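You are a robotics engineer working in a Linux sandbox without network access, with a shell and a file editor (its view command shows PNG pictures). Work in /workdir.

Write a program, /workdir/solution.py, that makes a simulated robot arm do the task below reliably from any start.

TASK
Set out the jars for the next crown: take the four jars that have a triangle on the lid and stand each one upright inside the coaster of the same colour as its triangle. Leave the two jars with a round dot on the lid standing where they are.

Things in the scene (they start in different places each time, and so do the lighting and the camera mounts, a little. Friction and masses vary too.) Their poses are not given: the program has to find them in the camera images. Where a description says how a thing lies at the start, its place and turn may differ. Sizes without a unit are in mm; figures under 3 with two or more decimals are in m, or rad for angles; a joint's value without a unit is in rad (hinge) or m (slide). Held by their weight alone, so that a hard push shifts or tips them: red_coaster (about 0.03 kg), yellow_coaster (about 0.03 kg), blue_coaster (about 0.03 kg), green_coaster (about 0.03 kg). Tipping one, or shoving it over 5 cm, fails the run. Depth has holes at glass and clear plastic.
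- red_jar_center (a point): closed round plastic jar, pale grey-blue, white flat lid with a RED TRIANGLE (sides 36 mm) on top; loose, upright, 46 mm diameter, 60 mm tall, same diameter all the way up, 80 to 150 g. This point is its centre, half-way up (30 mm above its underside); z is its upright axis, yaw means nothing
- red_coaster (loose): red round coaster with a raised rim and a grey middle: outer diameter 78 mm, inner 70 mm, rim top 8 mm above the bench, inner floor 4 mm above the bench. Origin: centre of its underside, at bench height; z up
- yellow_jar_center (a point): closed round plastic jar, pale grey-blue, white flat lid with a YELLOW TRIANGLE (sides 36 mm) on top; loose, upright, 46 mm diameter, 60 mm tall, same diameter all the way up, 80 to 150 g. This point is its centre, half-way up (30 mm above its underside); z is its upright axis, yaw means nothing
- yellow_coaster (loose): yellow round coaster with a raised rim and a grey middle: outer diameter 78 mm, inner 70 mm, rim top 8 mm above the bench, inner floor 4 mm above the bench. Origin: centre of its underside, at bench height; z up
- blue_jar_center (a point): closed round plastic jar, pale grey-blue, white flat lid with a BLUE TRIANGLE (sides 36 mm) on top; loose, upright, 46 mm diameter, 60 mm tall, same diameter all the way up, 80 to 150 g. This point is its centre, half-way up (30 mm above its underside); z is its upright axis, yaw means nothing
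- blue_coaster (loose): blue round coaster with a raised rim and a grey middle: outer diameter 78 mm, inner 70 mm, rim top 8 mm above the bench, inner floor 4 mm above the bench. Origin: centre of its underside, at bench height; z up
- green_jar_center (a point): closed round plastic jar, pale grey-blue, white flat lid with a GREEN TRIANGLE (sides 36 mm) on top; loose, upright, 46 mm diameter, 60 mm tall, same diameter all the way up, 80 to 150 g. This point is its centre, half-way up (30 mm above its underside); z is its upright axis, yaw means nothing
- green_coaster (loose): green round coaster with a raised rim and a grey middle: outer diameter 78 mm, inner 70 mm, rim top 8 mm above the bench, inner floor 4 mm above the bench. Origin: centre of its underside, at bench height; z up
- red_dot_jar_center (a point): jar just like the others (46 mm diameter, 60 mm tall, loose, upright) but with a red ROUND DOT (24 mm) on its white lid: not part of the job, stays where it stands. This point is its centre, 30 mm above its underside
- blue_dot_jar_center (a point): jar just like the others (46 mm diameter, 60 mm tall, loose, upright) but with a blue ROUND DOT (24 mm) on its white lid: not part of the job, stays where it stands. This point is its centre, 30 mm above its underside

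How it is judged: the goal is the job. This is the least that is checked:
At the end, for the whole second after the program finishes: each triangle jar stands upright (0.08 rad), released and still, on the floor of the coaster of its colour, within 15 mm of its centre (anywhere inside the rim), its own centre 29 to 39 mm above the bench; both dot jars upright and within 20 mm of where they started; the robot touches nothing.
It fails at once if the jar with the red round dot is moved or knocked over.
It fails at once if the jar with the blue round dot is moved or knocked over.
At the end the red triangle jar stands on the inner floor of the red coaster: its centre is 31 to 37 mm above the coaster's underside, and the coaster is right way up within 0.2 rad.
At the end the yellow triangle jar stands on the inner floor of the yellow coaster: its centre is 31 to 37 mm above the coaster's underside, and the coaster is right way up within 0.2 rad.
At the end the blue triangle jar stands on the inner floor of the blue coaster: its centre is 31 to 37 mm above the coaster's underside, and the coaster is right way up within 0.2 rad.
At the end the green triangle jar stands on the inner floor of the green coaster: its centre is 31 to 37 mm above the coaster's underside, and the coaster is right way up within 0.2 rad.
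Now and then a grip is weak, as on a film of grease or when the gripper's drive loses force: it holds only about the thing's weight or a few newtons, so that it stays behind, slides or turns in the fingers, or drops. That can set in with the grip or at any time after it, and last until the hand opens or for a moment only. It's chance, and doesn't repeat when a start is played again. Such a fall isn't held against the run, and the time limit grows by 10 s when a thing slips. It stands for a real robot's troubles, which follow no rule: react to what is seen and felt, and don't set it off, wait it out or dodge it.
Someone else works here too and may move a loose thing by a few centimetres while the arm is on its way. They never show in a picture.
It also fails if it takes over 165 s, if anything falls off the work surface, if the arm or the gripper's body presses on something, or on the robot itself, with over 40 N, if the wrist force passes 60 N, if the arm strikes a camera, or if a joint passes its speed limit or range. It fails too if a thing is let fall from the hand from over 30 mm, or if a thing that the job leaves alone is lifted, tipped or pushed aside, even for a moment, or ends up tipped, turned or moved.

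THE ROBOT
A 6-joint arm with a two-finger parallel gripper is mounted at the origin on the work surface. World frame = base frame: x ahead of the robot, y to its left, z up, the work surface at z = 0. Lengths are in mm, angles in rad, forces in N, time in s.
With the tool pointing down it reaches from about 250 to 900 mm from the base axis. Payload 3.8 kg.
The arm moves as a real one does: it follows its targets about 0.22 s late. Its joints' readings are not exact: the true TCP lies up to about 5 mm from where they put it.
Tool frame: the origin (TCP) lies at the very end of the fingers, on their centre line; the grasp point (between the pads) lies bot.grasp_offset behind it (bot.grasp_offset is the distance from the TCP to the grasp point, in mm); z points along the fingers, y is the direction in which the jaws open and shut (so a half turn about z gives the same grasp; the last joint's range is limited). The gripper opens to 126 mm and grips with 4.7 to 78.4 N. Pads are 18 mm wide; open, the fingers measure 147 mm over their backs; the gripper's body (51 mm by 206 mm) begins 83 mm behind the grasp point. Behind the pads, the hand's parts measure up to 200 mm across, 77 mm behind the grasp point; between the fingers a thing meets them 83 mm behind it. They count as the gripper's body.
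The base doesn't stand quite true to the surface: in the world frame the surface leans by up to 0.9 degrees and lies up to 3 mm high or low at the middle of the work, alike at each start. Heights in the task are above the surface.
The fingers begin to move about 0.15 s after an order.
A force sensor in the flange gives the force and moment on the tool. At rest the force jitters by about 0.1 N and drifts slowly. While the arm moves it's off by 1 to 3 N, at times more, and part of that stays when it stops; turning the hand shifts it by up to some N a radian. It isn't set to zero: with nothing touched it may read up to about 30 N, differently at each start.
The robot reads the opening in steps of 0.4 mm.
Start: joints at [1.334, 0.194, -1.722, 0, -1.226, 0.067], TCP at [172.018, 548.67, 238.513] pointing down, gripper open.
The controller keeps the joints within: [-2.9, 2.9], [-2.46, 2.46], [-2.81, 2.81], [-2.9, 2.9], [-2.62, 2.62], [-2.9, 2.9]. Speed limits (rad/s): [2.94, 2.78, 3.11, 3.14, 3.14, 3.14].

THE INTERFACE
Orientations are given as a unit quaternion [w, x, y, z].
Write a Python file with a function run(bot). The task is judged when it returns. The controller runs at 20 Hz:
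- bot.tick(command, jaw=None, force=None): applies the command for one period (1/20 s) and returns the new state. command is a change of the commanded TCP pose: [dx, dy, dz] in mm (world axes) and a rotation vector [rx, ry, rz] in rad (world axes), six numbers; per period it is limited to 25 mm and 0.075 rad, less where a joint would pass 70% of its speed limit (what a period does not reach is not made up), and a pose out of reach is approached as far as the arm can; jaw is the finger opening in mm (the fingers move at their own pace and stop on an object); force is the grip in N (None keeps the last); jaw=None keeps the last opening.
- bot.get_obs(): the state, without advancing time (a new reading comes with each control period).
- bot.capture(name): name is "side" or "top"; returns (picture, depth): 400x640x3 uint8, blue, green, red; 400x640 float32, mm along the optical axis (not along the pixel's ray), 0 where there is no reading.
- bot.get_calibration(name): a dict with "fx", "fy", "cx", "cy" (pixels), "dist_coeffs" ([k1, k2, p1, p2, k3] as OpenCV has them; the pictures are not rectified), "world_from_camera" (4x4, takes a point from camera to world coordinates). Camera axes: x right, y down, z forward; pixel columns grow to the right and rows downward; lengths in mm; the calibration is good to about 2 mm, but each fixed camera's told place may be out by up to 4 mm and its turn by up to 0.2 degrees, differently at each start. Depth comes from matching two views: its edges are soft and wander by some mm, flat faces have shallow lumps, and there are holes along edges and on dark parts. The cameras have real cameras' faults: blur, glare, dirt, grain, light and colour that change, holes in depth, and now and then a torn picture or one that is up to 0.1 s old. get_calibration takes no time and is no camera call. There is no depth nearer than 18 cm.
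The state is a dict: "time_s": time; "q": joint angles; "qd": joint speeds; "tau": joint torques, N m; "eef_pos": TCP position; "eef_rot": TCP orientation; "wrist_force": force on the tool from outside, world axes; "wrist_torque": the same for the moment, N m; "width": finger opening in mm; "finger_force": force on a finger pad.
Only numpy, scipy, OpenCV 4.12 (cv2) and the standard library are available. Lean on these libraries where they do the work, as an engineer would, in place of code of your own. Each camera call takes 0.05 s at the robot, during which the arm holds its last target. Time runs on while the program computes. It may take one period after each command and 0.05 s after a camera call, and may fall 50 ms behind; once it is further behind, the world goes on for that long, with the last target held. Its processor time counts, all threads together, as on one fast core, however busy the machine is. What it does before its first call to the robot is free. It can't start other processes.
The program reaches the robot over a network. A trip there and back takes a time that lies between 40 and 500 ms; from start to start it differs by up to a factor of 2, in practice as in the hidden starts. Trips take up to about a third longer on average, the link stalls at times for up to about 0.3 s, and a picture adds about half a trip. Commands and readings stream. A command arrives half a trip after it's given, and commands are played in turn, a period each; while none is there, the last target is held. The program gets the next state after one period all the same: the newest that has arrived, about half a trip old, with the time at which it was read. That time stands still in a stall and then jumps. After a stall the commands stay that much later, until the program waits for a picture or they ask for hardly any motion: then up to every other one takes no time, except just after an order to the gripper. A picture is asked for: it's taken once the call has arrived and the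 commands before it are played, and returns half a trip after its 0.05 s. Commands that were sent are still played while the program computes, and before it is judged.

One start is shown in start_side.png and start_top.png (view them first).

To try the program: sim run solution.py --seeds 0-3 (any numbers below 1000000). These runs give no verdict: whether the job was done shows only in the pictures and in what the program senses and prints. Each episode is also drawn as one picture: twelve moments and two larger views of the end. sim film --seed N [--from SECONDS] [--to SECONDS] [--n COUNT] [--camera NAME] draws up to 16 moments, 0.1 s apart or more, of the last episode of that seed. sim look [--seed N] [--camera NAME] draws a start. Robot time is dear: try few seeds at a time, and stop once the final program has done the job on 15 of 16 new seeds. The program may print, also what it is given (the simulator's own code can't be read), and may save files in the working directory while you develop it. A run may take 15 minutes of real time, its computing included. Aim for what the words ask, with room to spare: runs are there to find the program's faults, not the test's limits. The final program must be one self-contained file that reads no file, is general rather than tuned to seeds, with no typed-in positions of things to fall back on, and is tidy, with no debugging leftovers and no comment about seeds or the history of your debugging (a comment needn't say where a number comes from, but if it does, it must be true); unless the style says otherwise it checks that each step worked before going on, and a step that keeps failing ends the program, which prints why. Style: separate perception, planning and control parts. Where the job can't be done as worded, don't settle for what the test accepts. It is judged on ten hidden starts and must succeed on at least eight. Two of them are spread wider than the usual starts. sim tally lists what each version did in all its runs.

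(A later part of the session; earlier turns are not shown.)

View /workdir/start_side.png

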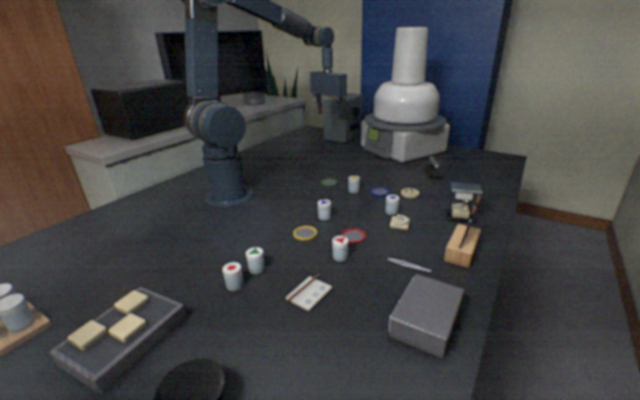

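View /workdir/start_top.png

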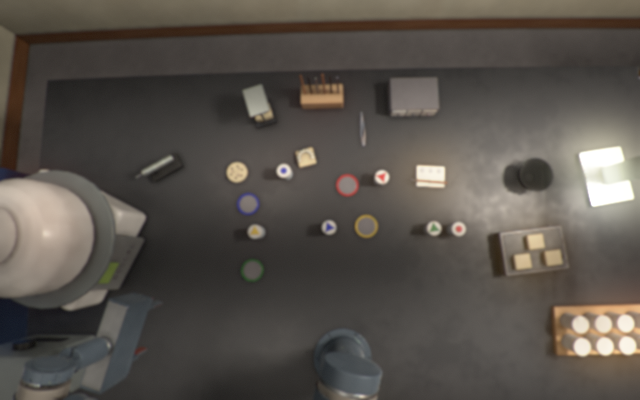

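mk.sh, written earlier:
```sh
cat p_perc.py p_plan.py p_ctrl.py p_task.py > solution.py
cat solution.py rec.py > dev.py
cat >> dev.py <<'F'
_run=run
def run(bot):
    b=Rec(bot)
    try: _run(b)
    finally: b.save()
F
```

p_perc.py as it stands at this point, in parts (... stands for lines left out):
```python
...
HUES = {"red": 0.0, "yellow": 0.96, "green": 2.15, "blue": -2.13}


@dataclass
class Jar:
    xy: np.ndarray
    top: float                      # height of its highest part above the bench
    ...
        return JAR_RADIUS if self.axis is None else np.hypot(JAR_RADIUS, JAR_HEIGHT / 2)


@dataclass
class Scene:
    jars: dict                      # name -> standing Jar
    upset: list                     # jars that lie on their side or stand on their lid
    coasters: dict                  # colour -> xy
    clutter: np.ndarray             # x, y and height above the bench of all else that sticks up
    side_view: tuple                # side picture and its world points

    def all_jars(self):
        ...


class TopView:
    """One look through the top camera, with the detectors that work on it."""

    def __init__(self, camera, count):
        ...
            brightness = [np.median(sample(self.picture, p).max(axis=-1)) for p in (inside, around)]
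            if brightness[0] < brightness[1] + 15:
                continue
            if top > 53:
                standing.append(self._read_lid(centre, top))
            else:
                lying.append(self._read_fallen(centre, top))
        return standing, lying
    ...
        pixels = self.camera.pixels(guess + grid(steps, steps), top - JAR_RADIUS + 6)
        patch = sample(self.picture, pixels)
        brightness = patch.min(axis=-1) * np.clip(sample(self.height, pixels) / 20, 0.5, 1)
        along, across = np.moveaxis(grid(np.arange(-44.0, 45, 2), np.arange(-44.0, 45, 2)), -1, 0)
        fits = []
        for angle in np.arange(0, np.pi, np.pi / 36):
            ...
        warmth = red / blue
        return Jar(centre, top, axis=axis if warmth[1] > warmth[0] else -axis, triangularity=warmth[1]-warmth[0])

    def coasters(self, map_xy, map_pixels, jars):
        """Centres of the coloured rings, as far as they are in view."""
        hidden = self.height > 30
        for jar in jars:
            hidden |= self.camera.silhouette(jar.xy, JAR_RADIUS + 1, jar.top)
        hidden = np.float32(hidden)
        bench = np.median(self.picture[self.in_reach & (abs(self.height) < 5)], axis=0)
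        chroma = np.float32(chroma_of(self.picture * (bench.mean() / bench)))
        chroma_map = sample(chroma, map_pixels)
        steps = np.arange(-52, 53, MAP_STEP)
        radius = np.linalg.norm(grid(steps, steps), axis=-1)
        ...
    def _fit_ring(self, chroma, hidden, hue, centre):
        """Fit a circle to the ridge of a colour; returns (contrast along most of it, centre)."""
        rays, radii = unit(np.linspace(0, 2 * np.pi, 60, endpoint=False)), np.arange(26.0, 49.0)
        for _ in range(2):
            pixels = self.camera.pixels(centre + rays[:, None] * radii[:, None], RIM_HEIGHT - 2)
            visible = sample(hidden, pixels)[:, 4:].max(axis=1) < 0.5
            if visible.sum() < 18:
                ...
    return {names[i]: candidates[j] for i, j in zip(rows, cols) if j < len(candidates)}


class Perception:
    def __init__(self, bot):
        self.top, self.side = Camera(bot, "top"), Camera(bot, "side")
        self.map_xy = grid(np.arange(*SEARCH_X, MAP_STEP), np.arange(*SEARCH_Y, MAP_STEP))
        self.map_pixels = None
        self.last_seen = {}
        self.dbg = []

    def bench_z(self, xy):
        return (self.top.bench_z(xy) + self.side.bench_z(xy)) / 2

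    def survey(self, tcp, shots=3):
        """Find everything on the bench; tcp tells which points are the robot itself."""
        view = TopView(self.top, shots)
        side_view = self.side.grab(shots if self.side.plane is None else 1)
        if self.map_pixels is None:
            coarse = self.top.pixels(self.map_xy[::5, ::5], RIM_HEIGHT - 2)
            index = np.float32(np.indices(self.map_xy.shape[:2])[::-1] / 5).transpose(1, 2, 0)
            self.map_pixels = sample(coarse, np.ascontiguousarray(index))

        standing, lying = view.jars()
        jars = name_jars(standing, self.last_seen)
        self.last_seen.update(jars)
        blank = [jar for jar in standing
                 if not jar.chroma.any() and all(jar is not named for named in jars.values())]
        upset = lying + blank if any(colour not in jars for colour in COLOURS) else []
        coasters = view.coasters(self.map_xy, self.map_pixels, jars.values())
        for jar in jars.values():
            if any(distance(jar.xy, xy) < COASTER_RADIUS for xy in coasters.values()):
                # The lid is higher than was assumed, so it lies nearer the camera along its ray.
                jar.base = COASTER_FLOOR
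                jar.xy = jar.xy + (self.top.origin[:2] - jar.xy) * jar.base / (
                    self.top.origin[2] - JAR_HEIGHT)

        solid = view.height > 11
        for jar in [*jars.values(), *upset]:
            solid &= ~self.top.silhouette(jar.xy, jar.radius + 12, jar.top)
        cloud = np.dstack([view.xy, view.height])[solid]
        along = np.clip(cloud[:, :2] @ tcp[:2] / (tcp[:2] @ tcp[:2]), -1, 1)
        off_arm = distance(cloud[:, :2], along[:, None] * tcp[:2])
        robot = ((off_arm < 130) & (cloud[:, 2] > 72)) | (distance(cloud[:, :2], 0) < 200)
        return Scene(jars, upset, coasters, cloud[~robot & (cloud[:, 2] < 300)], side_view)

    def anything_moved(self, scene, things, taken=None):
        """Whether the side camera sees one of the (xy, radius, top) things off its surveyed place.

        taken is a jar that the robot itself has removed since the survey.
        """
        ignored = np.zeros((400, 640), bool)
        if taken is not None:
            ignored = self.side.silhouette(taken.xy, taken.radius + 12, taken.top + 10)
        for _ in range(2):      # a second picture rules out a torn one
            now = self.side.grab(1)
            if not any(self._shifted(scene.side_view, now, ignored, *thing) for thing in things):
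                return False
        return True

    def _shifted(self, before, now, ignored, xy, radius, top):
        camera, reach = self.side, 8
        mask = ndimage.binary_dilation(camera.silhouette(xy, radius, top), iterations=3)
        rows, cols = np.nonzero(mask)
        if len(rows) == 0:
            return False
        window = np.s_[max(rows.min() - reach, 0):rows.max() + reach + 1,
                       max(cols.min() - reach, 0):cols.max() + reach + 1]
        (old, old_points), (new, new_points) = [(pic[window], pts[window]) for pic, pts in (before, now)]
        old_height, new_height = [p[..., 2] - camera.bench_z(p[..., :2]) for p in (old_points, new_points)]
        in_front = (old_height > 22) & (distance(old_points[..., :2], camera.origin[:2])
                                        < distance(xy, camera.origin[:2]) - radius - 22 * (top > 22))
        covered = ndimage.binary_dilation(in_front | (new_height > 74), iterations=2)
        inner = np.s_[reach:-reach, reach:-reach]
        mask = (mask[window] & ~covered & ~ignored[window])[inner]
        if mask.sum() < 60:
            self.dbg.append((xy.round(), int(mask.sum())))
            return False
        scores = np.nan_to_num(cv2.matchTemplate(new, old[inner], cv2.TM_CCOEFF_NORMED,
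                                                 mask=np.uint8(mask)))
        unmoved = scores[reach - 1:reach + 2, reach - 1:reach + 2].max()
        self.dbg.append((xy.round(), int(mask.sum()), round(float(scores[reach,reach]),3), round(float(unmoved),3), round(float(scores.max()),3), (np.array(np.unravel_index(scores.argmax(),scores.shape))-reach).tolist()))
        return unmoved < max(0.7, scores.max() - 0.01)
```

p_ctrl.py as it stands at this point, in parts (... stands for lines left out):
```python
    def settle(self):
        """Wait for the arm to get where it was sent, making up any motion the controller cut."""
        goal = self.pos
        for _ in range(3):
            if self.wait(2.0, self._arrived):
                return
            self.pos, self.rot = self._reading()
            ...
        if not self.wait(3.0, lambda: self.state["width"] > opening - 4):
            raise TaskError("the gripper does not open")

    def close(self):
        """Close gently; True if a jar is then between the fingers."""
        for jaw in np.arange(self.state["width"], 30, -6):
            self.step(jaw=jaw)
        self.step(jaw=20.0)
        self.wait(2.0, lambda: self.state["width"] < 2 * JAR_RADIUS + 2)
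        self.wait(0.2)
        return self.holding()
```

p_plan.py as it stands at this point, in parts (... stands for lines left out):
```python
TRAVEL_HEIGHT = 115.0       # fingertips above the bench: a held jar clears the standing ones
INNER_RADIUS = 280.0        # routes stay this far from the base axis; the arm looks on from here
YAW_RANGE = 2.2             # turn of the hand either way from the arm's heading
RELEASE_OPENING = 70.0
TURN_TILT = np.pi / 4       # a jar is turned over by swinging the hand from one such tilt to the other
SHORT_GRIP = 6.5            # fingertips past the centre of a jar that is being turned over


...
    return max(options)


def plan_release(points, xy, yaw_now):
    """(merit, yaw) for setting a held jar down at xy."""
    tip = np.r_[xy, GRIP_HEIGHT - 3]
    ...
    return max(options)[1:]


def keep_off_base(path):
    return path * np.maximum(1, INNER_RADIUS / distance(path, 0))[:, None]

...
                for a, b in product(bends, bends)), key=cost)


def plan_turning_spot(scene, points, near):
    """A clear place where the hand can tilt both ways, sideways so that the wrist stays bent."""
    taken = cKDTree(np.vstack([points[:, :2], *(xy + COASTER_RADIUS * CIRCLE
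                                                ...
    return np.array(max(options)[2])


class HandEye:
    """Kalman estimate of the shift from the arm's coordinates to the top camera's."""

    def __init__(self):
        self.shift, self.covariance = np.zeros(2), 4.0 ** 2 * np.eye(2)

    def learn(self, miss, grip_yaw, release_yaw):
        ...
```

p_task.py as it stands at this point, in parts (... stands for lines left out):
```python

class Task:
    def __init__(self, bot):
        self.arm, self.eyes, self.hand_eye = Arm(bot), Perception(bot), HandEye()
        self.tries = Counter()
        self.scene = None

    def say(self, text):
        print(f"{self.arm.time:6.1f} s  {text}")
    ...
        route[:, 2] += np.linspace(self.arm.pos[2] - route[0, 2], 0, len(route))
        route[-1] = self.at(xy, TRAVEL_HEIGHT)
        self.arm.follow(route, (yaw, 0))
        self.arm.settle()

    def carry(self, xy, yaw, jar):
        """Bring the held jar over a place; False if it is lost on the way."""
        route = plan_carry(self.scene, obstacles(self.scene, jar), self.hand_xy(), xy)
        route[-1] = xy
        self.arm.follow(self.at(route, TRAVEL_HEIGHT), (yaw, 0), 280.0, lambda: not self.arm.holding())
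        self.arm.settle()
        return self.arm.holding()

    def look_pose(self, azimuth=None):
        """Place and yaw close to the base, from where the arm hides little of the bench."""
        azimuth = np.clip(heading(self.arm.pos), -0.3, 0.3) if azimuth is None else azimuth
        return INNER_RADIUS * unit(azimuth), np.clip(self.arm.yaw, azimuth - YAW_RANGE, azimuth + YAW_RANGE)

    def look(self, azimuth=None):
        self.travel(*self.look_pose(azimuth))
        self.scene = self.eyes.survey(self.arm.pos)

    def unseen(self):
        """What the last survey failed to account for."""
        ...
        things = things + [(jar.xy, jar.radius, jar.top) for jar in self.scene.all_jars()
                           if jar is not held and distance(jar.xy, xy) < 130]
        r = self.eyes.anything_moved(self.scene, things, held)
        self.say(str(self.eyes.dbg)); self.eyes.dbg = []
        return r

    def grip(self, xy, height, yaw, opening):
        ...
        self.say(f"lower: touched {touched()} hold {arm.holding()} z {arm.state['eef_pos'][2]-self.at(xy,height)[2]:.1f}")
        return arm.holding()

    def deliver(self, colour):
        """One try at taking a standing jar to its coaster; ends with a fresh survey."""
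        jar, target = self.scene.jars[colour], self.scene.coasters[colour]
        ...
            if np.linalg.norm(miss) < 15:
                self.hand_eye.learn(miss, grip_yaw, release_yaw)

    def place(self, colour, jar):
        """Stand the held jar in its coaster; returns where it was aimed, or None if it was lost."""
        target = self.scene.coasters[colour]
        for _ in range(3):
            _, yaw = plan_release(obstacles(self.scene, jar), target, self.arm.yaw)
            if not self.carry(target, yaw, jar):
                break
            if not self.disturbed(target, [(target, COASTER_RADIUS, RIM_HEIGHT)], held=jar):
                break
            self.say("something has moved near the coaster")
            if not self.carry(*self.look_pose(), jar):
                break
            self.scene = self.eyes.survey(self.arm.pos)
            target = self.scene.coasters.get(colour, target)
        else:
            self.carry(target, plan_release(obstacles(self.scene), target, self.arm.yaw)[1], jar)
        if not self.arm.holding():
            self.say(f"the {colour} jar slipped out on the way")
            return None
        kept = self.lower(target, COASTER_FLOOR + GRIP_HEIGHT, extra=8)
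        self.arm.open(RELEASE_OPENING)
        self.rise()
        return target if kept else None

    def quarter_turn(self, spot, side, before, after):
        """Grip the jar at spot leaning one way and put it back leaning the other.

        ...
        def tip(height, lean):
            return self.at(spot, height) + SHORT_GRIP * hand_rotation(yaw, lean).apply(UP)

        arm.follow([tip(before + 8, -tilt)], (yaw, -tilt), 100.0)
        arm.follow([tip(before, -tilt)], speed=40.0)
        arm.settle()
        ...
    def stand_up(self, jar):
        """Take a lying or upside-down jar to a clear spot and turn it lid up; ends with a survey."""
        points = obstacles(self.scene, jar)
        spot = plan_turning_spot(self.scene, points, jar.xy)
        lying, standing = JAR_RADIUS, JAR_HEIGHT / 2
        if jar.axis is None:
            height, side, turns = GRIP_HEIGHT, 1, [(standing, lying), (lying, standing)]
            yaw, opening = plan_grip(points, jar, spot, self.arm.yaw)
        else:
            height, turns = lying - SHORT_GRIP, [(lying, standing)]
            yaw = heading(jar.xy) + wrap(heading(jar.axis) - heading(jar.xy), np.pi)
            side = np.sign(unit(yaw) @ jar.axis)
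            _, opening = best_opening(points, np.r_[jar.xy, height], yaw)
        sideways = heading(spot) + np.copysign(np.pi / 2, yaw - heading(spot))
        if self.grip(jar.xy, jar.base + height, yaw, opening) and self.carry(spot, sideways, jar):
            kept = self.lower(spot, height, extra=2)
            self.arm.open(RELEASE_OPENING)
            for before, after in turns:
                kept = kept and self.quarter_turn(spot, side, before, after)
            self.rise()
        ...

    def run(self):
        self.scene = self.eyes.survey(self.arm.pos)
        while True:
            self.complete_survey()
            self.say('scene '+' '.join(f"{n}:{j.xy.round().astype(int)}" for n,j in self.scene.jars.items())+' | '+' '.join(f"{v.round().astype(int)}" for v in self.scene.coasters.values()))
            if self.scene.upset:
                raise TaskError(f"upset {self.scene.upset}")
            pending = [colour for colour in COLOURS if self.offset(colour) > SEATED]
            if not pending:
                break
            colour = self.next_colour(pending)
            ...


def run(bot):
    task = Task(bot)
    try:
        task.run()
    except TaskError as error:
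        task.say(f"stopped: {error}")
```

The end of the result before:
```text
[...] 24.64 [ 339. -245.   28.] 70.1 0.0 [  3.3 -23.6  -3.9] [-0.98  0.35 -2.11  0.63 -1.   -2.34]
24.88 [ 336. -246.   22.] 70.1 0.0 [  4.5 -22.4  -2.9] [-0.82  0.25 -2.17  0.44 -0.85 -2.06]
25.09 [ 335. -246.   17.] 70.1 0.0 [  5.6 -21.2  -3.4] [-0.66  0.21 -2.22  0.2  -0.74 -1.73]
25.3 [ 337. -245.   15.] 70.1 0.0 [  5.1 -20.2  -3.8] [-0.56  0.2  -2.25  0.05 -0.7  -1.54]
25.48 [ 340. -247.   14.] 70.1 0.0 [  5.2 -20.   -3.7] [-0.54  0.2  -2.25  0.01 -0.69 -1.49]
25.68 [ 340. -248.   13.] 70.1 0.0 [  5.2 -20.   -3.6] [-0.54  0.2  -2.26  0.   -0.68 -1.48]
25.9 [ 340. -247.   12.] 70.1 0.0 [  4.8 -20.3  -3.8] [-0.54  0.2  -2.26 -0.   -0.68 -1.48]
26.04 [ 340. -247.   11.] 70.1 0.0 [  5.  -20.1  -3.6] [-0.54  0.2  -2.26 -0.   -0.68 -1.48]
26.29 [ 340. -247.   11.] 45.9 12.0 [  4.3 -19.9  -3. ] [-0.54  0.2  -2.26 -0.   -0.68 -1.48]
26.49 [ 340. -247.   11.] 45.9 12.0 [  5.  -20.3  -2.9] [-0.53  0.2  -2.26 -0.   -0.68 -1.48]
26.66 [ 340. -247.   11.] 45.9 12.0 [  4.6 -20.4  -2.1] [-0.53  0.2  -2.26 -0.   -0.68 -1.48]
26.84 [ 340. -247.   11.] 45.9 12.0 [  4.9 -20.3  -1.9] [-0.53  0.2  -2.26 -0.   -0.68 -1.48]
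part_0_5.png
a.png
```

```bash
cd /workdir; python3 - <<'E'
def sub(s,a,b):
    assert a in s,a
    return s.replace(a,b)
s=open('p_perc.py').read()
s=s.replace("TopView","View")
s=sub(s,'"""One look through the top camera, with the detectors that work on it."""','"""One look through a camera, with the detectors that work on it."""')
s=sub(s,'''            if top > 53:
                standing.append(self._read_lid(centre, top))
''','''            jar = self._read_lid(centre, top)
            if top > 55 or (top > 50 and np.linalg.norm(jar.chroma) > 2 * FAINT):
                standing.append(jar)
''')
a=s.index("        along, across = np.moveaxis"); b=s.index("    def coasters")
s=s[:a]+'''        offsets = grid(steps[13:-13], steps[13:-13])
        fits = []
        for angle in np.arange(0, np.pi, np.pi / 36):
            inset = np.minimum(JAR_HEIGHT / 2 - abs(offsets @ unit(angle)),
                               JAR_RADIUS - abs(offsets @ unit(angle + np.pi / 2)))
            edge = np.float32(inset * np.exp(-(inset / 5) ** 2))
            score = cv2.filter2D(brightness, -1, edge)[27:-27, 27:-27]
            fits.append((score.max(), angle, np.unravel_index(score.argmax(), score.shape)))
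        _, angle, index = max(fits)
        centre, axis = guess + steps[27:-27][list(index)], unit(angle)
        band = np.arange(-18, 19, 3)[:, None] * unit(angle + np.pi / 2)
        ends = np.stack([centre - 22 * axis + band, centre + 22 * axis + band])
        blue, _, red = sample(self.picture, self.camera.pixels(ends, top - 6)).mean(axis=1).T
        return Jar(centre, top, axis=axis if red[1] * blue[0] > red[0] * blue[1] else -axis)

    def chroma(self):
        """The picture's colours, with the bench taken as grey."""
        bench = np.median(self.picture[self.in_reach & (abs(self.height) < 5)], axis=0)
        return np.float32(chroma_of(self.picture * (bench.mean() / bench)))

'''+s[b:]
s=sub(s,'''        bench = np.median(self.picture[self.in_reach & (abs(self.height) < 5)], axis=0)
        chroma = np.float32(chroma_of(self.picture * (bench.mean() / bench)))
        chroma_map''','''        chroma = self.chroma()
        chroma_map''')
s=s.replace("_fit_ring","fit_ring").replace("        for _ in range(2):\n            pixels = self.camera.pixels(centre + rays[:, None] * radii[:, None], RIM","        for _ in range(3):\n            pixels = self.camera.pixels(centre + rays[:, None] * radii[:, None], RIM")
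a=s.index("class Perception")
s=s[:a]+'''class Perception:
    def __init__(self, bot):
        self.top, self.side = Camera(bot, "top"), Camera(bot, "side")
        self.map_xy = grid(np.arange(*SEARCH_X, MAP_STEP), np.arange(*SEARCH_Y, MAP_STEP))
        self.map_pixels = None
        self.lookalikes = None      # clutter that looked like an upset jar before any was touched
        self.last_seen = {}
        self.dbg = []

    def bench_z(self, xy):
        return (self.top.bench_z(xy) + self.side.bench_z(xy)) / 2

    def survey(self, tcp):
        """Find everything on the bench; tcp tells which points are the robot itself."""
        first = self.map_pixels is None
        view, side_view = View(self.top, 3), View(self.side, 3 if first else 1)
        standing, lying = view.jars()
        jars = name_jars(standing, self.last_seen)
        self.last_seen.update(jars)
        upset = lying + [jar for jar in standing if not jar.chroma.any() and jar not in jars.values()]
        if first:
            self.lookalikes = [jar.xy for jar in upset]
            coarse = self.top.pixels(self.map_xy[::5, ::5], RIM_HEIGHT - 2)
            self.map_pixels = sample(coarse, np.float32(np.dstack(np.indices(self.map_xy.shape[:2])[::-1]) / 5))
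        upset = [jar for jar in upset if any(colour not in jars for colour in COLOURS)
                 and all(distance(jar.xy, xy) > 40 for xy in self.lookalikes)]

        coasters = view.coasters(self.map_xy, self.map_pixels, jars.values())
        solid = view.height > 11
        for jar in [*jars.values(), *upset]:
            solid &= ~self.top.silhouette(jar.xy, jar.radius + 12, jar.top)
            if any(distance(jar.xy, xy) < COASTER_RADIUS for xy in coasters.values()):
                # It is higher than was assumed, so it lies nearer the camera along its ray.
                jar.base = COASTER_FLOOR
                towards_camera = self.top.origin - np.r_[jar.xy, JAR_HEIGHT]
                jar.xy = jar.xy + jar.base * towards_camera[:2] / towards_camera[2]

        cloud = np.dstack([view.xy, view.height])[solid]
        along = np.clip(cloud[:, :2] @ tcp[:2] / (tcp[:2] @ tcp[:2]), -1, 1)
        off_arm = distance(cloud[:, :2], along[:, None] * tcp[:2])
        robot = ((off_arm < 130) & (cloud[:, 2] > 72)) | (distance(cloud[:, :2], 0) < 200)
        return Scene(jars, upset, coasters, cloud[~robot & (cloud[:, 2] < 300)], side_view)

    @staticmethod
    def camera_disagreement(scene):
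        """Where the top camera puts the coasters, less where the side camera puts them."""
        view, gaps = scene.side_view, []
        chroma, hidden = view.chroma(), np.float32(view.height > 22)
        for colour, xy in scene.coasters.items():
            contrast, centre = view.fit_ring(chroma, hidden, unit(HUES[colour]), xy)
            if contrast > 10 and distance(xy, centre) < 18:
                gaps.append(xy - centre)
        return np.median(gaps, axis=0) if gaps else np.zeros(2)

    def anything_moved(self, scene, things, taken=None):
        """Whether the side camera sees one of the (xy, radius, top) things off its surveyed place.

        taken is a jar that the robot itself has removed since the survey.
        """
        ignored = np.zeros((400, 640), bool)
        if taken is not None:
            ignored = self.side.silhouette(taken.xy, taken.radius + 12, taken.top + 10)
        for _ in range(2):      # a second picture rules out a torn one
            now = View(self.side, 1)
            if not any(self._shifted(scene.side_view, now, ignored, *thing) for thing in things):
                return False
        return True

    def _shifted(self, before, now, ignored, xy, radius, top):
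        """Match the unhidden part of a thing's old image against the new picture."""
        eye, reach = self.side.origin[:2], 8
        lead = radius + (22 if top > 22 else 0)     # keeps a tall thing from hiding itself
        in_front = (before.height > 22) & (distance(before.xy, eye) < distance(xy, eye) - lead)
        hidden = cv2.dilate(np.uint8(in_front | (now.height > 74)), np.ones((5, 5))) > 0
        mask = cv2.dilate(np.uint8(self.side.silhouette(xy, radius, top)), np.ones((5, 5)))
        mask[hidden | ignored] = 0
        mask = np.pad(mask[reach:-reach, reach:-reach], reach)
        if mask.sum() < 60:
            self.dbg.append((xy.round().tolist(), int(mask.sum())))
            return False
        x, y, w, h = cv2.boundingRect(mask)
        scores = np.nan_to_num(cv2.matchTemplate(
            now.picture[y - reach:y + h + reach, x - reach:x + w + reach],
            before.picture[y:y + h, x:x + w], cv2.TM_CCOEFF_NORMED, mask=mask[y:y + h, x:x + w]))
        in_place = scores[reach - 1:reach + 2, reach - 1:reach + 2].max()
        if scores[reach,reach]<0.95: self.dbg.append((xy.round().tolist(), int(mask.sum()), round(float(scores[reach,reach]),3), round(float(in_place),3), round(float(scores.max()),3), (np.array(np.unravel_index(scores.argmax(),scores.shape))-reach).tolist()))
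        return in_place < max(0.75, scores.max() - 0.01)
'''
s=sub(s,"    side_view: tuple                # side picture and its world points","    side_view: \"View\"")
s=sub(s,"@dataclass\nclass Jar","@dataclass(eq=False)\nclass Jar")
open('p_perc.py','w').write(s)

s=open('p_plan.py').read()
a=s.index("def plan_turning_spot"); b=s.index("class HandEye")
s=s[:a]+'''def plan_turning_spot(scene, points, near, yaw_now):
    """A clear place and a yaw at which the hand can tilt both ways.

    The tilt is nearly sideways to the arm, where the wrist stays bent and within its range.
    """
    rims = [xy + COASTER_RADIUS * CIRCLE for xy in scene.coasters.values()]
    taken = cKDTree(np.vstack([points[:, :2], *rims]))
    options = []
    for radius, azimuth, side in product(np.arange(340, 600, 30), np.linspace(-0.75, 0.75, 13), (-1, 1)):
        spot, yaw = radius * unit(azimuth), azimuth + side * 1.25
        free = taken.query(spot)[0] - JAR_HEIGHT
        if free > 0:
            room = min(clearance(points, np.r_[spot, 16], yaw, TURN_OPENING, tilt)
                       for tilt in (-TURN_TILT, 0, TURN_TILT))
            if room > 10:
                merit = min(room, free + 10, 40) - 0.01 * distance(spot, near) - 2 * abs(yaw - yaw_now)
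                options.append((merit, spot, yaw))
    if not options:
        raise TaskError("no clear place on the bench to stand a fallen jar up")
    return max(options, key=lambda option: option[0])[1:]


'''+s[b:]
s=sub(s,"RELEASE_OPENING = 70.0\n","RELEASE_OPENING = 70.0\nTURN_OPENING = 84.0\n")
s=sub(s,'''    def __init__(self):
        self.shift, self.covariance = np.zeros(2), 4.0 ** 2 * np.eye(2)''','''    def __init__(self, shift):
        self.shift, self.covariance = shift, 3.0 ** 2 * np.eye(2)''')
a=s.index("def plan_release"); b=s.index("def keep_off_base")
s=s[:a]+'''def release_room(points, xy):
    """The yaws at which a jar can be set down at xy, and the room at each up to what is ample."""
    yaws, tip = yaw_choices(xy), np.r_[xy, GRIP_HEIGHT - 3]
    return yaws, np.minimum([clearance(points, tip, yaw, RELEASE_OPENING) for yaw in yaws], 25)


def plan_release(points, xy, yaw_now):
    yaws, room = release_room(points, xy)
    return yaws[np.argmax(room - 4 * abs(yaws - yaw_now))]


def plan_grip(points, jar, target, yaw_now):
    """(yaw, opening) with room at the jar and, with little turning in between, at the target."""
    release_yaws, room = release_room(points, target)
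    options = []
    for yaw in yaw_choices(jar.xy):
        merit, opening = best_opening(points, np.r_[jar.xy, jar.base + GRIP_HEIGHT - 3], yaw)
        merit += (room - 4 * abs(release_yaws - yaw)).max() - 1.5 * abs(yaw - yaw_now)
        options.append((merit, yaw, opening))
    return max(options)[1:]


'''+s[b:]
open('p_plan.py','w').write(s)

s=open('p_ctrl.py').read()
a=s.index("    def close")
s=s[:a]+'''    def close(self):
        """Close gently, afresh if the grip feels weak; True if a jar is then between the fingers."""
        opening = self.state["width"]
        for retry in range(3):
            if retry:
                self.open(opening)
            for jaw in np.linspace(opening, 30, int(opening / 8)):
                self.step(jaw=jaw)
            self.wait(2.0, lambda: self.state["width"] < 2 * JAR_RADIUS + 2)
            self.wait(0.25)
            if not self.holding() or self.state["finger_force"] > 0.7 * GRIP_FORCE:
                break
        return self.holding()
'''
open('p_ctrl.py','w').write(s)

s=open('p_task.py').read()
s=sub(s,'''        self.arm, self.eyes, self.hand_eye = Arm(bot), Perception(bot), HandEye()
        self.tries = Counter()
        self.scene = None
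''','''        self.arm, self.eyes = Arm(bot), Perception(bot)
        self.scene = self.eyes.survey(self.arm.pos)
        # Neither camera's calibration is better than the other's: start half-way between them.
        self.hand_eye = HandEye(self.eyes.camera_disagreement(self.scene) / 2)
        self.tries = Counter()
''')
s=sub(s,"        self.say(str(self.eyes.dbg)); self.eyes.dbg = []\n","        if self.eyes.dbg: self.say(str(self.eyes.dbg)); self.eyes.dbg = []\n")
a=s.index("    def lower"); b=s.index("    def deliver")
s=s[:a]+'''    def lower(self, xy, height, top, extra):
        """Set the held jar down and let go; False if it was lost on the way down.

        With the jar resting, the fingertips should be at height and its top at top. The hand
        goes up to extra further until it feels the jar touch.
        """
        arm = self.arm
        touched = arm.touch_test()

        def done():
            return touched() or not arm.holding()

        # Fingers that have lost the jar close over it and would ram it, so the late readings
        # are allowed to catch up on either side of its top.
        stages = [(top + 8, 130.0), (top - 5, 50.0), (height + 6, 90.0)]
        for level, speed in stages + [(height - depth, 25.0) for depth in np.arange(2, extra + 1, 3)]:
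            if not done():
                arm.follow([self.at(xy, level)], speed=speed, stop=done)
                if level != height + 6:
                    arm.wait(1.5, lambda: done() or arm.down())
        self.say(f"lower: touched {touched()} hold {arm.holding()} z {arm.state['eef_pos'][2]-self.at(xy,height)[2]:.1f}")
        kept = arm.holding()
        if not kept:
            self.say("the jar slipped out on the way down")
            self.rise()
        arm.open(RELEASE_OPENING)
        return kept

'''+s[b:]
a=s.index("    def place"); b=s.index("    def quarter_turn")
s=s[:a]+'''    def place(self, colour, jar):
        """Stand the held jar in its coaster; returns where it was aimed, or None if it was lost."""
        target, confirmed = self.scene.coasters[colour], False
        while self.carry(target, plan_release(obstacles(self.scene, jar), target, self.arm.yaw), jar):
            if confirmed or not self.disturbed(target, [(target, COASTER_RADIUS, RIM_HEIGHT)], jar):
                kept = self.lower(target, COASTER_FLOOR + GRIP_HEIGHT, COASTER_FLOOR + JAR_HEIGHT, 8)
                self.rise()
                return target if kept else None
            self.say(f"something has moved near the {colour} coaster")
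            self.count_try(f"reach the {colour} coaster")
            if not self.carry(*self.look_pose(), jar):
                break
            self.scene = self.eyes.survey(self.arm.pos)
            seen = self.scene.coasters.get(colour, target)
            target, confirmed = seen, self.tries[f"reach the {colour} coaster"] > 1 and distance(seen, target) < 3
        self.say(f"the {colour} jar slipped out on the way")
        return None

'''+s[b:]
s=sub(s,'''            arm.settle()
            arm.follow([tip(after, tilt)], speed=40.0, stop=arm.touch_test())
            arm.wait(1.5, arm.down)
        turned = arm.holding()
        arm.open(RELEASE_OPENING)
''','''            arm.settle()
            touched = arm.touch_test()
            if arm.holding() and arm.follow([tip(after, tilt)], speed=40.0,
                                            stop=lambda: touched() or not arm.holding()):
                arm.wait(1.5, lambda: touched() or arm.down())
        turned = arm.holding()
        arm.open(TURN_OPENING)
''')
s=sub(s,"        arm.follow([tip(before + 8","        arm.open(TURN_OPENING)\n        arm.follow([tip(before + 8")
s=sub(s,"        spot = plan_turning_spot(self.scene, points, jar.xy)\n","")
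s=sub(s,"plan_grip(points, jar, spot, self.arm.yaw)","plan_grip(points, jar, jar.xy, self.arm.yaw)")
s=sub(s,"        sideways = heading(spot) + np.copysign(np.pi / 2, yaw - heading(spot))\n","        spot, sideways = plan_turning_spot(self.scene, points, jar.xy, yaw)\n")
s=sub(s,'''            kept = self.lower(spot, height, extra=2)
            self.arm.open(RELEASE_OPENING)
''','''            kept = self.lower(spot, height, 2 * turns[0][0], 2)
''')
s=sub(s,"np.r_[jar.xy, height], yaw)","np.r_[jar.xy, jar.base + height], yaw)")
s=sub(s,"        self.scene = self.eyes.survey(self.arm.pos)\n        while True","        while True")
s=sub(s,'''                raise TaskError(f"upset {self.scene.upset}")
            pending = [colour for colour in COLOURS if self.offset(colour) > SEATED]
''','''                self.say("a jar has fallen over; standing it up")
                self.count_try("stand a fallen jar up")
                self.stand_up(self.scene.upset[0])
                continue
            pending = [colour for colour in COLOURS if self.offset(colour) > SEATED]
''')
s=sub(s,'''    task = Task(bot)
    try:
        task.run()
    except TaskError as error:
        task.say(f"stopped: {error}")''','''    try:
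        Task(bot).run()
    except TaskError as error:
        print(f"stopped: {error}")''')
open('p_task.py','w').write(s)
E
sh mk.sh; rm runs/*; sim run dev.py --seeds 10-17 | grep -v "s  scene"
```

```text
seed 10: ran (122.95 s, 3.97 s of it while the program computed)
  peaks (forces smoothed over 0.04 s; joint_speed as a share of its limit): {'wrist_N': 25.71, 'joint_speed': 0.3}
  printed:
       0.0 s  plan green [363.3 443. ] -> [ 399.1 -171. ] yaw 1.18 open 108.0
      17.8 s  lower: touched True hold True z 7.4
      20.5 s  miss [ 6.  16.1] yaws 1.18 1.18 coaster moved [6.  6.2] shift [-1.9  1.6]
      20.5 s  plan green [ 405.1 -154.9] -> [ 405.1 -164.8] yaw -0.20 open 108.0
      35.3 s  lower: touched True hold True z 0.9
      38.0 s  miss [0.5 2.5] yaws -0.20 -0.20 coaster moved [0.2 1.6] shift [-1.9  1.6]
      38.0 s  plan red [ 611.  -175.4] -> [545.    5.2] yaw -0.20 open 108.0
      52.9 s  lower: touched True hold True z 0.6
      55.9 s  miss [ 0.6 -3.2] yaws -0.20 -0.20 coaster moved [ 1.2 -0.5] shift [-1.5  3.6]
      55.9 s  plan blue [563.5 205. ] -> [442.7 -67.6] yaw 0.39 open 108.0
      71.7 s  lower: touched True hold True z 1.7
      74.4 s  miss [2.5 2.5] yaws 0.39 0.39 coaster moved [ 0.9 -0.5] shift [-1.8  1.9]
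      74.4 s  plan yellow [ 520.9 -389.4] -> [ 515.6 -276.2] yaw 0.39 open 108.0
      89.2 s  lower: touched True hold True z 0.7
      92.3 s  miss [-2.4  3.3] yaws 0.39 0.39 coaster moved [ 0.9 -1.7] shift [-2.9  2.5]
      92.3 s  plan yellow [ 513.2 -272.9] -> [ 516.5 -277.9] yaw 0.39 open 108.0
     100.7 s  the jar slipped out on lifting
     102.6 s  plan yellow [ 509.4 -268.6] -> [ 515.3 -276.8] yaw 0.39 open 108.0
     111.7 s  [([515.0, -277.0], 259, 0.898, 0.981, 0.981, [-1, 0])]
     116.7 s  lower: touched True hold True z 0.8
     119.9 s  miss [-0.6  2. ] yaws 0.39 0.39 coaster moved [-1.3  2.6] shift [-4.7  4.1]
     119.9 s  done; jars off their coasters' centres by red 2.8 mm, yellow 0.8 mm, blue 3.4 mm, green 0.9 mm
    saved 396574
seed 11: stopped at 175.01 s: out of time (175.01 s, 4.9 s of it while the program computed)
  peaks (forces smoothed over 0.04 s; joint_speed as a share of its limit): {'wrist_N': 21.92, 'joint_speed': 0.41}
  printed:
       0.0 s  not seen: red dot jar, yellow coaster; looking again
       5.2 s  plan green [444.5 -24.3] -> [600.  302.2] yaw -0.59 open 108.0
      22.2 s  lower: touched True hold True z 6.3
      25.6 s  miss [-2.6 -6.3] yaws -0.59 -0.59 coaster moved [3.7 2.7] shift [-3.5  3.2]
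      25.6 s  plan yellow [ 447.5 -134.6] -> [ 543.7 -254. ] yaw -0.59 open 108.0
      40.5 s  lower: touched True hold True z 0.6
      43.6 s  miss [0.5 4.4] yaws -0.59 -0.59 coaster moved [-543.7  254. ] shift [-6.5 -1.3]
      43.6 s  not seen: yellow coaster; looking again
      46.6 s  plan red [578.8 188.4] -> [568.8  16.8] yaw -0.98 open 108.0
      62.0 s  lower: touched True hold True z 0.9
      65.1 s  miss [-3.3 -0.2] yaws -0.98 -0.98 coaster moved [-0.6 -2.6] shift [-5.3  0.5]
      65.1 s  plan yellow [ 544.1 -248.5] -> [ 542.6 -256. ] yaw -0.98 open 108.0
      74.2 s  [([543.0, -256.0], 230, 0.919, 0.937, 0.937, [0, 1])]
      79.1 s  lower: touched True hold True z 0.8
      82.4 s  miss [ 2.3 -0.1] yaws -0.98 -0.98 coaster moved [0.4 1.1] shift [-7.5  0.8]
      82.4 s  plan green [597.5 296. ] -> [602.8 304. ] yaw -0.98 open 108.0
      91.8 s  [([603.0, 304.0], 110, 0.486, 0.57, 0.57, [0, -1]), ([603.0, 304.0], 110, 0.659, 0.718, 0.718, [0, -1])]
      91.8 s  something has moved near the green coaster
      99.3 s  [([597.0, 300.0], 107, 0.923, 0.923, 0.923, [0, 0])]
     104.7 s  lower: touched True hold True z 0.8
     108.1 s  miss [-3.8 -2.6] yaws -0.98 -0.98 coaster moved [0.2 1.3] shift [-6.5  1. ]
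     108.1 s  plan blue [391.9 436.6] -> [ 684.4 -200.6] yaw -0.98 open 108.0
     112.1 s  [([392.0, 437.0], 303, 0.938, 0.964, 0.964, [-1, 0])]
     125.5 s  lower: touched True hold True z 0.7
     128.9 s  miss [-2.4  8. ] yaws -0.98 -0.98 coaster moved [0.8 0.5] shift [-8.7  0.2]
     128.9 s  plan blue [ 682.  -192.5] -> [ 685.2 -200.1] yaw -0.98 open 108.0
     138.2 s  [([685.0, -200.0], 251, 0.924, 0.924, 0.924, [0, 0])]
     143.2 s  lower: touched True hold True z 0.4
     146.8 s  miss [1.  0.7] yaws -0.98 -0.98 coaster moved [-0.3 -1.2] shift [-7.6  0.8]
     146.8 s  plan green [593. 297.] -> [597.9 300.9] yaw -0.98 open 108.0
     156.3 s  [([598.0, 301.0], 112, 0.743, 0.751, 0.751, [0, -1])]
     161.4 s  lower: touched True hold True z 0.8
     164.9 s  miss [-4.2 -2.4] yaws -0.98 -0.98 coaster moved [-2.1 -2.9] shift [-7.1  1.1]
     164.9 s  a jar has fallen over; standing it up
    saved 367976
seed 12: ran (76.07 s, 2.22 s of it while the program computed)
  peaks (forces smoothed over 0.04 s; joint_speed as a share of its limit): {'wrist_N': 27.58, 'joint_speed': 0.35}
  printed:
       0.0 s  plan yellow [467.5 280.1] -> [ 448.6 -447.6] yaw 1.18 open 108.0
      17.0 s  lower: touched True hold True z 4.0
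      20.2 s  miss [-3.6  3.2] yaws 1.18 1.18 coaster moved [-0.3 -1.1] shift [3.4 0.1]
      20.2 s  plan blue [519.1  -2.4] -> [587.  258.8] yaw -0.59 open 108.0
      24.0 s  [([519.0, -2.0], 394, 0.897, 0.897, 0.897, [0, 0]), ([494.0, 109.0], 343, 0.803, 0.816, 0.816, [0, -1])]
      30.3 s  [([587.0, 259.0], 342, 0.921, 0.921, 0.921, [0, 0])]
      35.0 s  lower: touched True hold True z 0.2
      38.5 s  miss [1.7 0.9] yaws -0.59 -0.59 coaster moved [0.1 0.2] shift [0.  1.5]
      38.5 s  plan red [589.6 -53.6] -> [ 436.6 -117.7] yaw -1.18 open 108.0
      52.5 s  lower: touched True hold True z 1.9
      55.1 s  miss [-3. -0.] yaws -1.18 -1.18 coaster moved [-0.2 -0.4] shift [0.6 2.7]
      55.1 s  plan green [ 619.3 -230.9] -> [367.  246.9] yaw -1.18 open 108.0
      70.8 s  lower: touched True hold True z 1.7
      73.5 s  miss [-2.1 -0.2] yaws -1.18 -1.18 coaster moved [0.1 0.8] shift [-0.9  2.3]
      73.5 s  done; jars off their coasters' centres by red 3.0 mm, yellow 4.9 mm, blue 1.8 mm, green 2.5 mm
    saved 380791
seed 13: ran (102.18 s, 3.0 s of it while the program computed)
  peaks (forces smoothed over 0.04 s; joint_speed as a share of its limit): {'wrist_N': 24.22, 'joint_speed': 0.43}; upsets: ['red_jar was moved 32 mm at 4.4 s']
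  printed:
       0.0 s  plan green [477.2  48. ] -> [ 647.8 -136.6] yaw 1.96 open 108.0
      11.4 s  [([664.0, -11.0], 510, 0.572, 0.597, 0.942, [3, -8]), ([664.0, -11.0], 510, 0.574, 0.597, 0.928, [3, -8])]
      11.4 s  something has moved near the green coaster
      23.6 s  lower: touched True hold True z 0.3
      27.1 s  miss [-1.4  0.7] yaws 1.96 1.96 coaster moved [ 0.6 -0.2] shift [2.4 0.6]
      27.1 s  plan yellow [ 448.9 -386.1] -> [522.3 348.3] yaw 1.37 open 108.0
      43.8 s  lower: touched True hold True z 0.9
      47.1 s  miss [-4.  -2.7] yaws 1.37 1.37 coaster moved [0.5 0.9] shift [1.6 0.3]
      47.1 s  plan yellow [518.3 345.7] -> [522.8 349.3] yaw 0.98 open 108.0
      55.5 s  [([523.0, 349.0], 111, 0.855, 0.855, 0.855, [0, 0])]
      60.1 s  lower: touched True hold True z 4.8
      63.4 s  miss [0.3 0.7] yaws 0.98 0.98 coaster moved [ 1.5 -0.4] shift [-0.3  2.2]
      63.4 s  plan red [646.7 -38.5] -> [552.6 227.3] yaw -0.79 open 108.0
      78.6 s  lower: touched True hold True z 1.4
      81.7 s  miss [-0.3 -1.1] yaws -0.79 -0.79 coaster moved [0.6 0.6] shift [-0.4  2.3]
      81.7 s  plan blue [659.  193.1] -> [434.4 -99.3] yaw -0.79 open 108.0
      96.9 s  lower: touched True hold True z 1.3
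      99.5 s  miss [0.4 1.2] yaws -0.79 -0.79 coaster moved [ 0.4 -0.3] shift [-0.7  1.7]
      99.5 s  done; jars off their coasters' centres by red 2.1 mm, yellow 1.4 mm, blue 1.5 mm, green 2.0 mm
    saved 394302
seed 14: ran (90.84 s, 2.17 s of it while the program computed)
  peaks (forces smoothed over 0.04 s; joint_speed as a share of its limit): {'wrist_N': 28.21, 'joint_speed': 0.3}
  printed:
       0.0 s  plan blue [427.3 248.7] -> [ 400.4 -259.2] yaw 0.39 open 108.0
      11.6 s  [([443.0, -178.0], 546, 0.811, 0.841, 0.841, [0, 1])]
      16.6 s  lower: touched True hold True z 0.9
      19.4 s  miss [1.2 6. ] yaws 0.39 0.39 coaster moved [ 0.  -1.7] shift [-1.   2.1]
      19.4 s  plan green [ 443.3 -177.4] -> [584.   38.3] yaw 0.59 open 108.0
      33.6 s  lower: touched True hold True z 0.6
      36.7 s  miss [-2.   0.7] yaws 0.59 0.59 coaster moved [0.5 0.1] shift [-2.5  5.8]
      36.7 s  plan blue [ 401.6 -253.3] -> [ 400.5 -260.5] yaw 0.59 open 108.0
      45.1 s  [([400.0, -260.0], 202, 0.934, 0.934, 0.934, [0, 0])]
      49.8 s  lower: touched True hold True z 0.9
      52.6 s  miss [-0.  -0.1] yaws 0.59 0.59 coaster moved [-0.2  0. ] shift [-3.4  6.4]
      52.6 s  plan red [ 386.8 -366.2] -> [509.4 135.7] yaw 0.79 open 108.0
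      63.1 s  [([430.0, 82.0], 426, 0.864, 0.905, 0.905, [0, -1])]
      68.0 s  lower: touched True hold True z 1.0
      70.9 s  miss [-3.1 -1.7] yaws 0.79 0.79 coaster moved [ 0.4 -0.3] shift [-3.4  6.4]
      70.9 s  plan yellow [ 594.8 -107. ] -> [ 643.3 -199.6] yaw 0.79 open 108.0
      85.0 s  lower: touched True hold True z 0.7
      88.3 s  miss [0.9 0. ] yaws 0.79 0.79 coaster moved [ 0.5 -0.6] shift [-4.1  6.5]
      88.3 s  done; jars off their coasters' centres by red 4.1 mm, yellow 0.7 mm, blue 0.0 mm, green 2.4 mm
    saved 391550
seed 15: ran (101.17 s, 2.61 s of it while the program computed)
  peaks (forces smoothed over 0.04 s; joint_speed as a share of its limit): {'wrist_N': 25.86, 'joint_speed': 0.33}
  printed:
       0.0 s  plan green [389.3 302.4] -> [ 480.4 -310.7] yaw 1.18 open 108.0
      13.1 s  [([559.0, -221.0], 630, 0.871, 0.871, 0.871, [0, 0])]
      18.4 s  lower: touched True hold True z 1.3
      21.6 s  miss [-0.9  8.3] yaws 1.18 1.18 coaster moved [ 0.5 -0.3] shift [-1.   1.5]
      21.6 s  plan blue [ 397.9 -172.4] -> [439.2 141.8] yaw 1.37 open 108.0
      32.2 s  [([439.0, 142.0], 361, 0.908, 0.908, 0.908, [0, 0])]
      37.7 s  lower: touched True hold True z 0.7
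      40.6 s  miss [-1.9 -3.7] yaws 1.37 1.37 coaster moved [0.4 0.4] shift [-3.9  2.7]
      40.6 s  plan red [460.5 379.5] -> [588.  -34.9] yaw 1.37 open 108.0
      44.7 s  [([461.0, 380.0], 332, 0.889, 0.904, 0.904, [1, -1])]
      56.9 s  lower: touched True hold True z 1.2
      60.1 s  miss [0.8 5.1] yaws 1.37 1.37 coaster moved [1.3 0. ] shift [-4.6  2.5]
      60.1 s  plan yellow [ 559.1 -221.3] -> [613.6 135.4] yaw 1.37 open 108.0
      76.4 s  lower: touched True hold True z 0.5
      79.7 s  miss [-1.4 -3. ] yaws 1.37 1.37 coaster moved [0.8 0.1] shift [-4.8  2.5]
      79.7 s  plan green [ 479.5 -302.4] -> [ 480.9 -310.9] yaw 1.57 open 108.0
      89.5 s  [([481.0, -311.0], 255, 0.946, 0.946, 0.946, [0, 0])]
      94.6 s  lower: touched True hold True z 0.8
      98.0 s  miss [2.1 0.2] yaws 1.57 1.57 coaster moved [ 0.1 -0.7] shift [-5.2  2.5]
      98.0 s  done; jars off their coasters' centres by red 5.1 mm, yellow 3.9 mm, blue 4.9 mm, green 2.2 mm
    saved 366325
seed 16: ran (72.68 s, 1.75 s of it while the program computed)
  peaks (forces smoothed over 0.04 s; joint_speed as a share of its limit): {'wrist_N': 27.61, 'joint_speed': 0.43}; upsets: ['red_jar was moved 20 mm at 19.8 s']
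  printed:
       0.0 s  plan green [441.3 186.9] -> [434.9 324.4] yaw 1.18 open 108.0
      14.6 s  lower: touched True hold True z 3.1
      17.5 s  miss [-2.3  1. ] yaws 1.18 1.18 coaster moved [1.1 1.2] shift [-0.1  0.5]
      17.5 s  plan blue [ 482.5 -196.1] -> [472.2  81.9] yaw 0.39 open 108.0
      31.7 s  lower: touched True hold True z 1.2
      34.4 s  miss [-0.6 -2.4] yaws 0.39 0.39 coaster moved [0.5 0.3] shift [-2.   1.3]
      34.4 s  plan red [600.5 -84.7] -> [645.1 260.5] yaw 1.37 open 108.0
      49.3 s  lower: touched True hold True z 0.6
      52.6 s  miss [-3.4 -2.3] yaws 1.37 1.37 coaster moved [0.3 0.3] shift [-2.2 -0.4]
      52.6 s  plan yellow [ 521.6 -432.2] -> [486.1 -81.6] yaw 0.98 open 108.0
      67.6 s  lower: touched True hold True z 2.0
      70.3 s  miss [-2.6 -1.5] yaws 0.98 0.98 coaster moved [ 0.5 -0.7] shift [-4.2 -0.9]
      70.3 s  done; jars off their coasters' centres by red 4.8 mm, yellow 3.2 mm, blue 3.3 mm, green 3.3 mm
    saved 372419
seed 17: ran (166.11 s, 3.92 s of it while the program computed)
  peaks (forces smoothed over 0.04 s; joint_speed as a share of its limit): {'wrist_N': 26.15, 'joint_speed': 0.42}
  printed:
       0.0 s  plan red [ 448.2 -176.7] -> [473.6 237. ] yaw 1.77 open 108.0
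      17.7 s  lower: touched True hold True z 0.5
      20.7 s  miss [-6.8 -9.2] yaws 1.77 1.77 coaster moved [-0.7 -0.3] shift [-0.4 -0.5]
      20.7 s  plan red [466.8 227.8] -> [472.9 236.7] yaw 1.77 open 108.0
      29.5 s  [([473.0, 237.0], 107, 0.903, 0.966, 0.966, [0, -1])]
      34.4 s  lower: touched True hold True z 1.0
      37.5 s  miss [-1.6  0.4] yaws 1.77 1.77 coaster moved [-1.8 -1.7] shift [-7.1 -1.9]
      37.5 s  plan blue [ 493.6 -247.3] -> [353.5 434.9] yaw 1.37 open 108.0
      54.4 s  lower: touched True hold True z 2.8
      57.8 s  miss [-1.7 -9.6] yaws 1.37 1.37 coaster moved [-0.6 -2.1] shift [-7.9 -2. ]
      57.8 s  plan blue [351.8 425.3] -> [352.9 432.8] yaw 1.37 open 108.0
      66.8 s  [([353.0, 433.0], 61, 0.86, 0.86, 0.86, [0, 0])]
      71.7 s  lower: touched True hold True z 0.1
      75.1 s  miss [-0.7 -3.3] yaws 1.37 1.37 coaster moved [0.3 2.1] shift [-7.7 -2.2]
      75.1 s  plan yellow [ 420.8 -318.4] -> [524.8  58.1] yaw 1.37 open 108.0
      91.1 s  lower: touched True hold True z 0.4
      94.2 s  miss [-4.9 -6.6] yaws 1.37 1.37 coaster moved [ 0.  -1.2] shift [-7.8 -2.2]
      94.2 s  plan yellow [519.8  51.6] -> [524.8  56.9] yaw 1.57 open 108.0
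     107.8 s  lower: touched True hold True z 2.5
     110.9 s  miss [ 0.2 -2.5] yaws 1.57 1.57 coaster moved [ 1.5 -0.8] shift [-9.4 -1.4]
     110.9 s  plan green [ 621.7 -182.6] -> [606.3 316.6] yaw 1.57 open 108.0
     117.9 s  missed the jar
     122.1 s  plan green [ 619.7 -231.1] -> [606.3 316.6] yaw 1.57 open 108.0
     138.4 s  lower: touched True hold True z 0.3
     142.0 s  miss [-0.7 -8.6] yaws 1.57 1.57 coaster moved [-606.3 -316.6] shift [-9.3 -1.3]
     142.0 s  not seen: green coaster; looking again
     145.0 s  plan green [604.9 307. ] -> [607.8 316.7] yaw 1.57 open 108.0
     154.3 s  [([608.0, 317.0], 68, 0.934, 0.934, 0.934, [0, 0])]
     159.4 s  lower: touched True hold True z 0.7
     162.9 s  miss [-1.   0.4] yaws 1.57 1.57 coaster moved [-1.3 -0.6] shift [-9.6 -1.4]
     162.9 s  done; jars off their coasters' centres by red 2.2 mm, yellow 2.3 mm, blue 5.4 mm, green 1.0 mm
    saved 399354
seed 10 drawn, picture: /workdir/pics/film_25_10.png
seed 11 drawn, picture: /workdir/pics/film_25_11.png
seed 12 drawn, picture: /workdir/pics/film_25_12.png
seed 13 drawn, picture: /workdir/pics/film_25_13.png
seed 14 drawn, picture: /workdir/pics/film_25_14.png
seed 15 drawn, picture: /workdir/pics/film_25_15.png
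seed 16 drawn, picture: /workdir/pics/film_25_16.png
seed 17 drawn, picture: /workdir/pics/film_25_17.png
8 run
```

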